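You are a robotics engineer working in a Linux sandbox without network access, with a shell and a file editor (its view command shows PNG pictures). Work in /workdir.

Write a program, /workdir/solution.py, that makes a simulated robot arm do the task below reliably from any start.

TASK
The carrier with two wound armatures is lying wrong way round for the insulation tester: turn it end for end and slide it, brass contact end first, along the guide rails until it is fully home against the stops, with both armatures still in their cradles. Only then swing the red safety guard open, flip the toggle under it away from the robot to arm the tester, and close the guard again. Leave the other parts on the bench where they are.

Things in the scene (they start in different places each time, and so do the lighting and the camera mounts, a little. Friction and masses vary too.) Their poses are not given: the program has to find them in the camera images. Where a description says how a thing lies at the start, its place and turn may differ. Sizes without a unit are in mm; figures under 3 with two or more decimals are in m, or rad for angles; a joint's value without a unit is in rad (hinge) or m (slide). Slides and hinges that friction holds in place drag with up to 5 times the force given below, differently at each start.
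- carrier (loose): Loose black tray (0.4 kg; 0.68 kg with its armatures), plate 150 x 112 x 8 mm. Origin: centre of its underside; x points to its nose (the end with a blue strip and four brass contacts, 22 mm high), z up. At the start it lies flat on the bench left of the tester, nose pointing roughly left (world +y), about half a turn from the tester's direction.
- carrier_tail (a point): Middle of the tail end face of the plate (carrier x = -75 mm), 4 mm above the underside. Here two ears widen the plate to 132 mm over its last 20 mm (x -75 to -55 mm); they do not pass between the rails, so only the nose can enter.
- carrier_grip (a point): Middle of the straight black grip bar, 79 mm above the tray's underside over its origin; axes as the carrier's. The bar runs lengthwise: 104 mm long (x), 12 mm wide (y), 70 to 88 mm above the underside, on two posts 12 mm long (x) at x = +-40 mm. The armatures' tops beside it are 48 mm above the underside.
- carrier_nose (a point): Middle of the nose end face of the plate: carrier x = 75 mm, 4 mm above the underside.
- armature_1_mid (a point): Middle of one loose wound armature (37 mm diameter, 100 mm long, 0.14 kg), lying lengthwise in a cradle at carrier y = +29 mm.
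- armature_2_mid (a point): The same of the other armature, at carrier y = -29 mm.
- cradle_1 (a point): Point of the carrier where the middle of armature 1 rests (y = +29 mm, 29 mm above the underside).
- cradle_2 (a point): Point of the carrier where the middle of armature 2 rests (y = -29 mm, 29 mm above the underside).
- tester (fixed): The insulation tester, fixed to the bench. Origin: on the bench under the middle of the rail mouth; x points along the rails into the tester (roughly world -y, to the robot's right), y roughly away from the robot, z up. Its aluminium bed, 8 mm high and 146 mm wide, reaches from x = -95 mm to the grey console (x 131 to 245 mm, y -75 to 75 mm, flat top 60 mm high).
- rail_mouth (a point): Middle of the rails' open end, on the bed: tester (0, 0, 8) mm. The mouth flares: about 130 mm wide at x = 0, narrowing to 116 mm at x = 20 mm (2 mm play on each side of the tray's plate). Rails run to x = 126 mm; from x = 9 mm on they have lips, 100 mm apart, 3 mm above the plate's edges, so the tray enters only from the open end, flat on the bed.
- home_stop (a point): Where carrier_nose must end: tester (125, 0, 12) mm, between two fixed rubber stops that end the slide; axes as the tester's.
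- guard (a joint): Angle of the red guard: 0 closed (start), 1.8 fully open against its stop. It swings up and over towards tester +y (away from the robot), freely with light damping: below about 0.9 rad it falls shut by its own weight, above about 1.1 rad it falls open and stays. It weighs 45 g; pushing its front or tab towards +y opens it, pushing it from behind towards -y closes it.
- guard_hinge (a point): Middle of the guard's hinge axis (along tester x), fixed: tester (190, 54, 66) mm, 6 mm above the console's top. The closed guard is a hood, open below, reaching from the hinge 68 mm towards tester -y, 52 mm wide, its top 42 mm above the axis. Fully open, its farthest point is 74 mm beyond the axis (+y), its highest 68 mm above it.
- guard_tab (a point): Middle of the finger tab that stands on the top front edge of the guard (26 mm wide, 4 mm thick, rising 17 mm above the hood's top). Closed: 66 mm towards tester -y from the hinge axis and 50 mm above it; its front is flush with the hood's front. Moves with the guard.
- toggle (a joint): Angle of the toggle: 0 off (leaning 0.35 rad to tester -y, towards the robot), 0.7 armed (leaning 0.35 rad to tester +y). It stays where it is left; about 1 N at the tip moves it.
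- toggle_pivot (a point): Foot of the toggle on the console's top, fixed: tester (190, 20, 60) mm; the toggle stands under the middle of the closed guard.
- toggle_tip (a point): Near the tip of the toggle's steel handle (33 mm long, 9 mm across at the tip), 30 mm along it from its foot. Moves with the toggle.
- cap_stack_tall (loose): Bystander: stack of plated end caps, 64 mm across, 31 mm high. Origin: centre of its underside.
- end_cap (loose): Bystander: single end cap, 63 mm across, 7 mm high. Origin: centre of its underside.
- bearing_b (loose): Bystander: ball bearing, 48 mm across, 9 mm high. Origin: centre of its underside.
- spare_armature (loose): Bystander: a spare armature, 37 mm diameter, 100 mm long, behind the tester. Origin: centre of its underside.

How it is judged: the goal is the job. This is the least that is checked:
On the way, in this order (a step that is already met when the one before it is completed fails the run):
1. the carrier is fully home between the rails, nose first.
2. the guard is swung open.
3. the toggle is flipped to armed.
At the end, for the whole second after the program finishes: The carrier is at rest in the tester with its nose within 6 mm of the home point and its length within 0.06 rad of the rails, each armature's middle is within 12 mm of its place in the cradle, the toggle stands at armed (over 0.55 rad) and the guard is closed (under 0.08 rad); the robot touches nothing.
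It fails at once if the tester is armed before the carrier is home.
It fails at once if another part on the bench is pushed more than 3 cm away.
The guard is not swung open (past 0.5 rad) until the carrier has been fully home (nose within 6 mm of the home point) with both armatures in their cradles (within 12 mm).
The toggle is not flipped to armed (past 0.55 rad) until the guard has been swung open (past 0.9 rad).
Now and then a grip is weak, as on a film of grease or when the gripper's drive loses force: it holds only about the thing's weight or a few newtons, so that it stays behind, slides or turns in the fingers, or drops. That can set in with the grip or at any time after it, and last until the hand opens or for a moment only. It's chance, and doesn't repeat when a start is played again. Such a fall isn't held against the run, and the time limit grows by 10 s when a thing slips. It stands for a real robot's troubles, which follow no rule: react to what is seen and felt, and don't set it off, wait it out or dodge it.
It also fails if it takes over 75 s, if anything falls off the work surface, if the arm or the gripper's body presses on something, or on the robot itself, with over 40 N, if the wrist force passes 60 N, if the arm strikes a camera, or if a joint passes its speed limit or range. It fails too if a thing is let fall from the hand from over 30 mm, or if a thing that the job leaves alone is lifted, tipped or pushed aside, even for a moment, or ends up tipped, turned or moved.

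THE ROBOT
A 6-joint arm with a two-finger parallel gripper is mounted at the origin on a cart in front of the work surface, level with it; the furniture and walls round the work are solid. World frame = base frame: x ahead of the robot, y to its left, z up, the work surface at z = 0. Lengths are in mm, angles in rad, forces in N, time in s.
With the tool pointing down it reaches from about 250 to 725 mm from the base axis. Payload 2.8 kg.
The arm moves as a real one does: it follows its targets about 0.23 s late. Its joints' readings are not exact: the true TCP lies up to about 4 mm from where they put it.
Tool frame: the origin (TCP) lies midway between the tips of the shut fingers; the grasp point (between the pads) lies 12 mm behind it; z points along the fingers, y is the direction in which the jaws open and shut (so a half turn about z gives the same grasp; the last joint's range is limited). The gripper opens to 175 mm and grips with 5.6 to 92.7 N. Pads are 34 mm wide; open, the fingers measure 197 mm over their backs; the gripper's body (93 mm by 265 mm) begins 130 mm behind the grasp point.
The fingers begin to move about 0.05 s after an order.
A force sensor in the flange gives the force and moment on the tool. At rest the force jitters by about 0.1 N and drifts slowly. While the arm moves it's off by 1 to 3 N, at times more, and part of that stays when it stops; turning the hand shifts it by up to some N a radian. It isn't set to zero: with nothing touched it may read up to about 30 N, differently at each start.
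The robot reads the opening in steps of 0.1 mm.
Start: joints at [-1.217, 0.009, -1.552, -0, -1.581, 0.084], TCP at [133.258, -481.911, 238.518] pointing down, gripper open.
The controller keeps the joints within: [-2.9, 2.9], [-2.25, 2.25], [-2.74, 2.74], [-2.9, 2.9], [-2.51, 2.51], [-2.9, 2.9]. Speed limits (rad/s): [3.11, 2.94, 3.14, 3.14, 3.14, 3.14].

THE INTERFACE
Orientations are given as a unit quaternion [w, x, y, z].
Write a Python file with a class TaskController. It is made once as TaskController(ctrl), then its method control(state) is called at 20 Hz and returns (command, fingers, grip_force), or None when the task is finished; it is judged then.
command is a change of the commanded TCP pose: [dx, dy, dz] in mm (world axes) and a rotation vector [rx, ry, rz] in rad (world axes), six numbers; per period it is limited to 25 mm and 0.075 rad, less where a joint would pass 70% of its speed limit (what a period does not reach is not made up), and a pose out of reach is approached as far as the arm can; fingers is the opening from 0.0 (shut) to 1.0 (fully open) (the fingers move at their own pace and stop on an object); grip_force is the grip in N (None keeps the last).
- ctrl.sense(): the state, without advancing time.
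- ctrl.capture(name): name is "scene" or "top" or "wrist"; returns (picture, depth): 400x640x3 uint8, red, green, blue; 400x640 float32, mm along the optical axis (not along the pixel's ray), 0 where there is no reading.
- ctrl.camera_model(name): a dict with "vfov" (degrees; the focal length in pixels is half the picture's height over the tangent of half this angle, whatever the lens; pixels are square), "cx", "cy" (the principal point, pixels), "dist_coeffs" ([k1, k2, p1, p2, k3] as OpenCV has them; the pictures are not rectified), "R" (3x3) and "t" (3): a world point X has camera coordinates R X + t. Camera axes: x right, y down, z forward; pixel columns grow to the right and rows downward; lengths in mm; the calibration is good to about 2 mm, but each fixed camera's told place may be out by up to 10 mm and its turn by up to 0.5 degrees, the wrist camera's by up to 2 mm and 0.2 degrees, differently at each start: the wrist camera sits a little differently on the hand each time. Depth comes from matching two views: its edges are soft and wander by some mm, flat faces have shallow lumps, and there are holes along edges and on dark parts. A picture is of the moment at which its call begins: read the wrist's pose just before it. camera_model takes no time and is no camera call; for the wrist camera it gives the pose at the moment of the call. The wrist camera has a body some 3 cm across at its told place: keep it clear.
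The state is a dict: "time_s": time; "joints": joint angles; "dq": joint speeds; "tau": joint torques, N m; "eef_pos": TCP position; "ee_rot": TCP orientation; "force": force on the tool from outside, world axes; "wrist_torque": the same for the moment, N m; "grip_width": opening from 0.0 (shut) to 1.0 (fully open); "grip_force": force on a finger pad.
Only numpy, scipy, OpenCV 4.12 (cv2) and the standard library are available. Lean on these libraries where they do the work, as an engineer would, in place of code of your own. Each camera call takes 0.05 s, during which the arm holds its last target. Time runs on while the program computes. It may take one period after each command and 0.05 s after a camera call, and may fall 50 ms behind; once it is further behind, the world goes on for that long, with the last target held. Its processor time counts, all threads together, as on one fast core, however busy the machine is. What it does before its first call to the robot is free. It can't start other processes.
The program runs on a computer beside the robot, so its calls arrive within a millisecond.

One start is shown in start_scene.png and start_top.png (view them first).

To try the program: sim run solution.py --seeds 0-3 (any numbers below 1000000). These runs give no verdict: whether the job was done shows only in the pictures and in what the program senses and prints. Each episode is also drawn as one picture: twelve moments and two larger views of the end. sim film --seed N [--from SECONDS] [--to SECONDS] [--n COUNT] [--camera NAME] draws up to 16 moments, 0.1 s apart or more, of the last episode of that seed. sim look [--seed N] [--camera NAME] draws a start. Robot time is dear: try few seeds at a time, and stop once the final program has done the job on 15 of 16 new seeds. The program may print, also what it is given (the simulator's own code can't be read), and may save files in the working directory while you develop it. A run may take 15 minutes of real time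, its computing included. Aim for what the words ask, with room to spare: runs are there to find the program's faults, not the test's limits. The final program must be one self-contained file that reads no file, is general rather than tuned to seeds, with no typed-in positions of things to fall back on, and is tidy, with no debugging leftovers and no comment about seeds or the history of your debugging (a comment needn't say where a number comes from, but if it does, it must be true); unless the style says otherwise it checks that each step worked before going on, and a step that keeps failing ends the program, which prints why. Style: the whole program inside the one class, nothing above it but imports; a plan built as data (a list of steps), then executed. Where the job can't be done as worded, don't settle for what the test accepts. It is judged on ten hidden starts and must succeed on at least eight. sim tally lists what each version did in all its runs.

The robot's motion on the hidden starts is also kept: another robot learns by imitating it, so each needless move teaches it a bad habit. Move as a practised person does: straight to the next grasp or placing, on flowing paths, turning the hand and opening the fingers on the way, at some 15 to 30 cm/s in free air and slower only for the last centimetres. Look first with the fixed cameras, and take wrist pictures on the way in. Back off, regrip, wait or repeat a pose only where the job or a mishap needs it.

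View /workdir/start_scene.png

View /workdir/start_top.png

```bash
cd /workdir; ls -la; sim --help; sim run --help; sim look --help; sim film --help; nproc; python3 -c "import cv2,scipy,numpy;print(cv2.__version__,scipy.__version__,numpy.__version__)"; python3 -c "import matplotlib"
```

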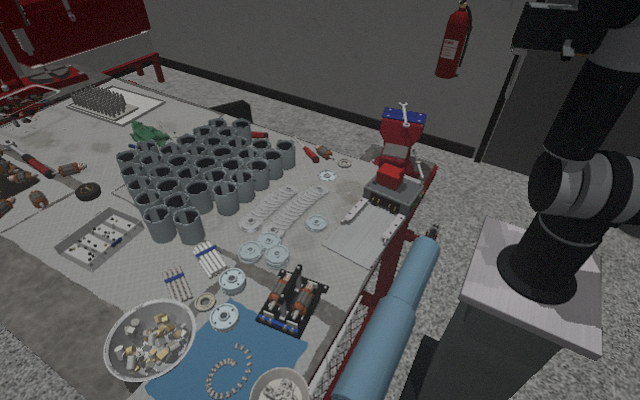

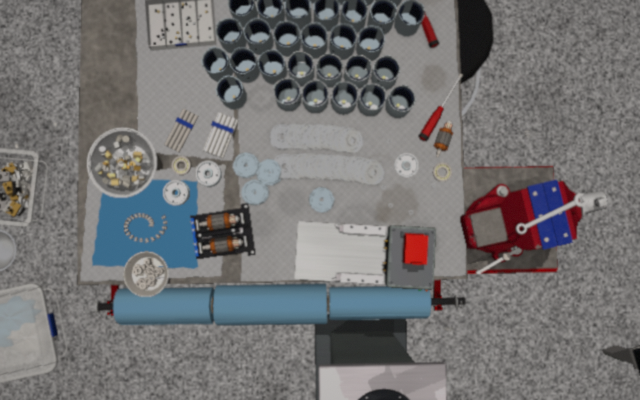

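```text
total 844
drwxr-xr-x  3 agent agent   4096 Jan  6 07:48 .
drwxr-xr-x 23 root  root    4096 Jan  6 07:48 ..
drwxr-xr-x  2 agent agent   4096 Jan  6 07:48 pics
-rw-r--r--  1 agent agent 477413 Jan  1  1970 start_scene.png
-rw-r--r--  1 agent agent 372387 Jan  1  1970 start_top.png
usage: sim [-h] {run,look,film,tally} ...

positional arguments:
  {run,look,film,tally}

options:
  -h, --help            show this help message and exit
usage: sim run [-h] [--seeds SEEDS] [--film] program

positional arguments:
  program

options:
  -h, --help     show this help message and exit
  --seeds SEEDS
  --film
usage: sim look [-h] [--seed SEED] [--camera CAMERA]

options:
  -h, --help       show this help message and exit
  --seed SEED
  --camera CAMERA
usage: sim film [-h] [--seed SEED] [--from START] [--to STOP] [--n N]
                [--camera CAMERA]

options:
  -h, --help       show this help message and exit
  --seed SEED
  --from START
  --to STOP
  --n N
  --camera CAMERA
4
4.12.0 1.16.1 2.3.5
Traceback (most recent call last):
  File "<string>", line 1, in <module>
    import matplotlib
ModuleNotFoundError: No module named 'matplotlib'
```

```bash
cd /workdir; mkdir -p data; cat > cap.py <<'E'
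import numpy as np, pickle, time, os
class TaskController:
    def __init__(s, ctrl):
        s.c=ctrl
    def control(s, st):
        d={'st':st}
        for n in ('top','scene','wrist'):
            m=s.c.camera_model(n); d[n]=(m,)+tuple(s.c.capture(n))
            print(n,m)
        print(st)
        k=len(os.listdir('data'))
        pickle.dump(d,open('data/s%d.pkl'%k,'wb'))
        return None
E
sim run cap.py --seeds 0-5; ls data pics
```

```text
seed 0: ran (1.45 s)
  peaks (forces smoothed over 0.04 s; joint_speed as a share of its limit): {'wrist_N': 0.03, 'joint_speed': 0.0}
  printed:
    top {'vfov': 39.07434981000305, 'cx': 322.9936171287158, 'cy': 203.8418882685642, 'dist_coeffs': array([-0.0585402,  0.       ,  0.       ,  0.       ,  0.       ]), 'R': array([[-1.65158313e-04, -9.99999133e-01,  1.30675070e-03],
           [-9.96911677e-01,  6.20279714e-05, -7.85309190e-02],
           [ 7.85307699e-02, -1.31568506e-03, -9.96910822e-01]]), 't': array([ 164.33062389,  577.54531765, 1365.75219898])}
    scene {'vfov': 58.96407209873975, 'cx': 315.9893979959449, 'cy': 201.79694156927147, 'dist_coeffs': array([0.00548062, 0.        , 0.        , 0.        , 0.        ]), 'R': array([[-0.89126309, -0.45312277, -0.01816194],
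           [-0.2959434 ,  0.6115136 , -0.73380421],
           [ 0.34360967, -0.6486377 , -0.6791182 ]]), 't': array([538.49998443, 144.79140709, 889.38335375])}
    wrist {'vfov': 61.49683800438084, 'cx': 314.2829139944037, 'cy': 199.7302609283692, 'dist_coeffs': array([-0.05913273,  0.        ,  0.        ,  0.        ,  0.        ]), 'R': array([[-0.96335576, -0.26822269,  0.00150591],
           [-0.26213713,  0.94265861,  0.20658866],
           [-0.05683133,  0.19862362, -0.97842673]]), 't': array([  9.73705514, 463.60317823, 589.25040448])}
    {'time_s': 0.0, 'joints': array([-1.21741621e+00,  8.92329600e-03, -1.55231144e+00,  1.18734509e-04,
           -1.58089860e+00,  8.35571122e-02]), 'dq': array([ 5.35866128e-04, -1.85559531e-04, -4.26327807e-04, -5.45556380e-04,
           -7.91524984e-04,  2.31006161e-05]), 'tau': array([ 8.72316424e-03, -2.62679936e+01,  3.14164269e+01, -1.22153456e+00,
           -1.08571372e-02,  4.52277905e-03]), 'eef_pos': array([ 133.27242747, -481.8345786 ,  238.24577369]), 'ee_rot': array([-1.95262035e-04,  7.95789506e-01, -6.05573270e-01, -1.96165627e-04]), 'force': array([  5.93540372,  11.43031752, -19.14721468]), 'wrist_torque': array([ 0.39217803, -0.02074298,  0.11049427]), 'grip_force': 0.0, 'grip_width': 0.9997084714759347}
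seed 1: ran (1.45 s)
  peaks (forces smoothed over 0.04 s; joint_speed as a share of its limit): {'wrist_N': 0.03, 'joint_speed': 0.0}
  printed:
    top {'vfov': 39.07434981000305, 'cx': 322.9936171287158, 'cy': 203.8418882685642, 'dist_coeffs': array([-0.0585402,  0.       ,  0.       ,  0.       ,  0.       ]), 'R': array([[-0.01914726, -0.99981256,  0.00286787],
           [-0.99833944,  0.01896302, -0.05439447],
           [ 0.05432989, -0.00390461, -0.99851541]]), 't': array([ 161.74145829,  535.71803658, 1372.3750142 ])}
    scene {'vfov': 58.96407209873975, 'cx': 315.9893979959449, 'cy': 201.79694156927147, 'dist_coeffs': array([0.00548062, 0.        , 0.        , 0.        , 0.        ]), 'R': array([[-0.86248847, -0.50604636, -0.00554196],
           [-0.34111136,  0.58939849, -0.73229261],
           [ 0.37384043, -0.62970351, -0.68096756]]), 't': array([587.25060068, 163.44038495, 875.11181414])}
    wrist {'vfov': 61.49683800438084, 'cx': 314.2829139944037, 'cy': 199.7302609283692, 'dist_coeffs': array([-0.05913273,  0.        ,  0.        ,  0.        ,  0.        ]), 'R': array([[-0.96335576, -0.26822269,  0.00150591],
           [-0.26213713,  0.94265861,  0.20658866],
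           [-0.05683133,  0.19862362, -0.97842673]]), 't': array([  9.73697037, 463.60257094, 589.252749  ])}
    {'time_s': 0.0, 'joints': array([-1.21739627e+00,  8.94157425e-03, -1.55233925e+00,  9.88818495e-05,
           -1.58089297e+00,  8.36098667e-02]), 'dq': array([-0.00013683,  0.00028865, -0.00028285, -0.00018118,  0.00108038,
            0.00087189]), 'tau': array([ 1.11715195e-02, -2.62827988e+01,  3.14220149e+01, -1.21985786e+00,
            1.61913647e-03,  1.05205799e-02]), 'eef_pos': array([ 133.27105642, -481.82549187,  238.22389776]), 'ee_rot': array([-1.97745155e-04,  7.95779508e-01, -6.05586400e-01, -2.18567952e-04]), 'force': array([  1.70837188, -10.88083332,  -4.93693596]), 'wrist_torque': array([ 0.03879356, -0.0026319 ,  0.03778787]), 'grip_force': 0.0, 'grip_width': 0.9997084714759347}
seed 2: ran (1.45 s)
  peaks (forces smoothed over 0.04 s; joint_speed as a share of its limit): {'wrist_N': 0.03, 'joint_speed': 0.0}
  printed:
    top {'vfov': 39.07434981000305, 'cx': 322.9936171287158, 'cy': 203.8418882685642, 'dist_coeffs': array([-0.0585402,  0.       ,  0.       ,  0.       ,  0.       ]), 'R': array([[-0.03001201, -0.99953022, -0.00621357],
           [-0.99651966,  0.03040411, -0.07761538],
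           [ 0.07776784,  0.00386255, -0.99696401]]), 't': array([ 169.90387621,  558.25450228, 1392.19364686])}
    scene {'vfov': 58.96407209873975, 'cx': 315.9893979959449, 'cy': 201.79694156927147, 'dist_coeffs': array([0.00548062, 0.        , 0.        , 0.        , 0.        ]), 'R': array([[-8.70111425e-01, -4.92855014e-01, -2.07688200e-04],
           [-3.36949472e-01,  5.95175243e-01, -7.29541968e-01],
           [ 3.59682028e-01, -6.34712821e-01, -6.83936016e-01]]), 't': array([546.34366474, 162.22587148, 886.32181651])}
    wrist {'vfov': 61.49683800438084, 'cx': 314.2829139944037, 'cy': 199.7302609283692, 'dist_coeffs': array([-0.05913273,  0.        ,  0.        ,  0.        ,  0.        ]), 'R': array([[-0.96335576, -0.26822269,  0.00150591],
           [-0.26213713,  0.94265861,  0.20658866],
           [-0.05683133,  0.19862362, -0.97842673]]), 't': array([  9.74011343, 463.59976925, 589.25331426])}
    {'time_s': 0.0, 'joints': array([-1.21736942e+00,  8.94225692e-03, -1.55232642e+00,  1.16874621e-04,
           -1.58091467e+00,  8.36258676e-02]), 'dq': array([-0.00025814, -0.00031871,  0.00116644,  0.00021028,  0.00060903,
           -0.00069219]), 'tau': array([ 8.76372380e-03, -2.62927510e+01,  3.14159857e+01, -1.22175964e+00,
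           -9.83266772e-03, -8.12620146e-03]), 'eef_pos': array([ 133.28958013, -481.81591234,  238.22900613]), 'ee_rot': array([-2.07894637e-04,  7.95782844e-01, -6.05582013e-01, -2.17771355e-04]), 'force': array([ -0.44357389,  -4.15944758, -16.42735826]), 'wrist_torque': array([ 0.07543793, -0.24962804,  0.06297532]), 'grip_force': 0.0, 'grip_width': 0.9997084714759347}
seed 3: ran (1.45 s)
  peaks (forces smoothed over 0.04 s; joint_speed as a share of its limit): {'wrist_N': 0.03, 'joint_speed': 0.0}
  printed:
    top {'vfov': 39.07434981000305, 'cx': 322.9936171287158, 'cy': 203.8418882685642, 'dist_coeffs': array([-0.0585402,  0.       ,  0.       ,  0.       ,  0.       ]), 'R': array([[-1.23486890e-02, -9.99923161e-01, -1.08706891e-03],
           [-9.98001838e-01,  1.23923189e-02, -6.19577477e-02],
           [ 6.19664582e-02,  3.19799806e-04, -9.98078181e-01]]), 't': array([ 154.6139061 ,  553.54546187, 1394.64062154])}
    scene {'vfov': 58.96407209873975, 'cx': 315.9893979959449, 'cy': 201.79694156927147, 'dist_coeffs': array([0.00548062, 0.        , 0.        , 0.        , 0.        ]), 'R': array([[-0.86100973, -0.50832486,  0.01637359],
           [-0.3563406 ,  0.57997966, -0.73256056],
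           [ 0.36288239, -0.63657634, -0.68050491]]), 't': array([559.44565832, 179.59037257, 891.69721702])}
    wrist {'vfov': 61.49683800438084, 'cx': 314.2829139944037, 'cy': 199.7302609283692, 'dist_coeffs': array([-0.05913273,  0.        ,  0.        ,  0.        ,  0.        ]), 'R': array([[-0.96335576, -0.26822269,  0.00150591],
           [-0.26213713,  0.94265861,  0.20658866],
           [-0.05683133,  0.19862362, -0.97842673]]), 't': array([  9.73814862, 463.60185504, 589.25181428])}
    {'time_s': 0.0, 'joints': array([-1.21738876e+00,  8.93866826e-03, -1.55234634e+00,  1.14608059e-04,
           -1.58086612e+00,  8.35993577e-02]), 'dq': array([-0.00041834,  0.0006032 ,  0.00065429,  0.00040392, -0.00017258,
           -0.00046374]), 'tau': array([-6.85931272e-04, -2.63094717e+01,  3.14134421e+01, -1.20909297e+00,
           -4.50486809e-03, -1.61247511e-03]), 'eef_pos': array([ 133.28352056, -481.82999405,  238.22103544]), 'ee_rot': array([-1.98294886e-04,  7.95785010e-01, -6.05579175e-01, -2.04789132e-04]), 'force': array([ 5.39030222, -0.02157677,  0.50357579]), 'wrist_torque': array([-0.01416588, -0.06762713,  0.05181189]), 'grip_force': 0.0, 'grip_width': 0.9997084714759347}
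seed 4: ran (1.45 s)
  peaks (forces smoothed over 0.04 s; joint_speed as a share of its limit): {'wrist_N': 0.03, 'joint_speed': 0.0}
  printed:
    top {'vfov': 39.07434981000305, 'cx': 322.9936171287158, 'cy': 203.8418882685642, 'dist_coeffs': array([-0.0585402,  0.       ,  0.       ,  0.       ,  0.       ]), 'R': array([[-0.03551471, -0.99935476,  0.00536351],
           [-0.99610921,  0.03496522, -0.08089425],
           [ 0.08065452, -0.00821557, -0.99670826]]), 't': array([ 163.52433647,  571.91226902, 1352.92946274])}
    scene {'vfov': 58.96407209873975, 'cx': 315.9893979959449, 'cy': 201.79694156927147, 'dist_coeffs': array([0.00548062, 0.        , 0.        , 0.        , 0.        ]), 'R': array([[-0.87068877, -0.49176785,  0.00809013],
           [-0.34193215,  0.59341321, -0.72865848],
           [ 0.35353002, -0.63720103, -0.68482945]]), 't': array([565.12964562, 170.72711746, 911.56646526])}
    wrist {'vfov': 61.49683800438084, 'cx': 314.2829139944037, 'cy': 199.7302609283692, 'dist_coeffs': array([-0.05913273,  0.        ,  0.        ,  0.        ,  0.        ]), 'R': array([[-0.96335576, -0.26822269,  0.00150591],
           [-0.26213713,  0.94265861,  0.20658866],
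           [-0.05683133,  0.19862362, -0.97842673]]), 't': array([  9.73578811, 463.60340718, 589.25327378])}
    {'time_s': 0.0, 'joints': array([-1.21739157e+00,  8.94241393e-03, -1.55233206e+00,  1.30600369e-04,
           -1.58088881e+00,  8.35979981e-02]), 'dq': array([-5.68959536e-05,  3.47516897e-04,  2.71142225e-04, -5.74912042e-04,
           -4.29391306e-04,  2.54497247e-04]), 'tau': array([ 6.79472623e-03, -2.63015111e+01,  3.14133915e+01, -1.21728231e+00,
           -1.99297779e-02, -6.17171132e-03]), 'eef_pos': array([ 133.28700698, -481.82467648,  238.22544218]), 'ee_rot': array([-2.08300003e-04,  7.95784620e-01, -6.05579684e-01, -2.05615343e-04]), 'force': array([-13.41535826,  -1.12212178,  -4.05789375]), 'wrist_torque': array([-0.0620112 ,  0.36781684,  0.12324248]), 'grip_force': 0.0, 'grip_width': 0.9997084714759347}
seed 5: ran (1.45 s)
  peaks (forces smoothed over 0.04 s; joint_speed as a share of its limit): {'wrist_N': 0.03, 'joint_speed': 0.0}
  printed:
    top {'vfov': 39.07434981000305, 'cx': 322.9936171287158, 'cy': 203.8418882685642, 'dist_coeffs': array([-0.0585402,  0.       ,  0.       ,  0.       ,  0.       ]), 'R': array([[-0.02254135, -0.99974352,  0.00218744],
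           [-0.9959086 ,  0.02226326, -0.08758091],
           [ 0.08750974, -0.00415268, -0.99615501]]), 't': array([ 160.80437994,  561.62031595, 1381.52326041])}
    scene {'vfov': 58.96407209873975, 'cx': 315.9893979959449, 'cy': 201.79694156927147, 'dist_coeffs': array([0.00548062, 0.        , 0.        , 0.        , 0.        ]), 'R': array([[-0.86199345, -0.50686833, -0.00719588],
           [-0.32636955,  0.56578251, -0.75721402],
           [ 0.38787911, -0.65036501, -0.6531272 ]]), 't': array([586.50175223, 187.2417809 , 878.27529624])}
    wrist {'vfov': 61.49683800438084, 'cx': 314.2829139944037, 'cy': 199.7302609283692, 'dist_coeffs': array([-0.05913273,  0.        ,  0.        ,  0.        ,  0.        ]), 'R': array([[-0.96335576, -0.26822269,  0.00150591],
           [-0.26213713,  0.94265861,  0.20658866],
           [-0.05683133,  0.19862362, -0.97842673]]), 't': array([  9.7403095 , 463.60001955, 589.25188609])}
    {'time_s': 0.0, 'joints': array([-1.21738726e+00,  8.92126584e-03, -1.55233724e+00,  8.41929121e-05,
           -1.58088502e+00,  8.35729374e-02]), 'dq': array([ 3.13753248e-04,  1.14380981e-03,  7.35805641e-05, -1.00893174e-03,
            3.19402639e-04,  7.80569930e-06]), 'tau': array([ 7.91150547e-03, -2.63222040e+01,  3.14020829e+01, -1.21207849e+00,
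           -2.29600525e-02,  5.26299346e-03]), 'eef_pos': array([ 133.27154137, -481.83111443,  238.2357482 ]), 'ee_rot': array([-1.83425843e-04,  7.95793376e-01, -6.05568183e-01, -2.09743004e-04]), 'force': array([  2.62497746, -13.44773985,  -2.62606494]), 'wrist_torque': array([-0.92319601, -0.09859852, -0.43081261]), 'grip_force': 0.0, 'grip_width': 0.9997084714759347}
6 run
data:
s0.pkl
s1.pkl
s2.pkl
s3.pkl
s4.pkl
s5.pkl

pics:
```

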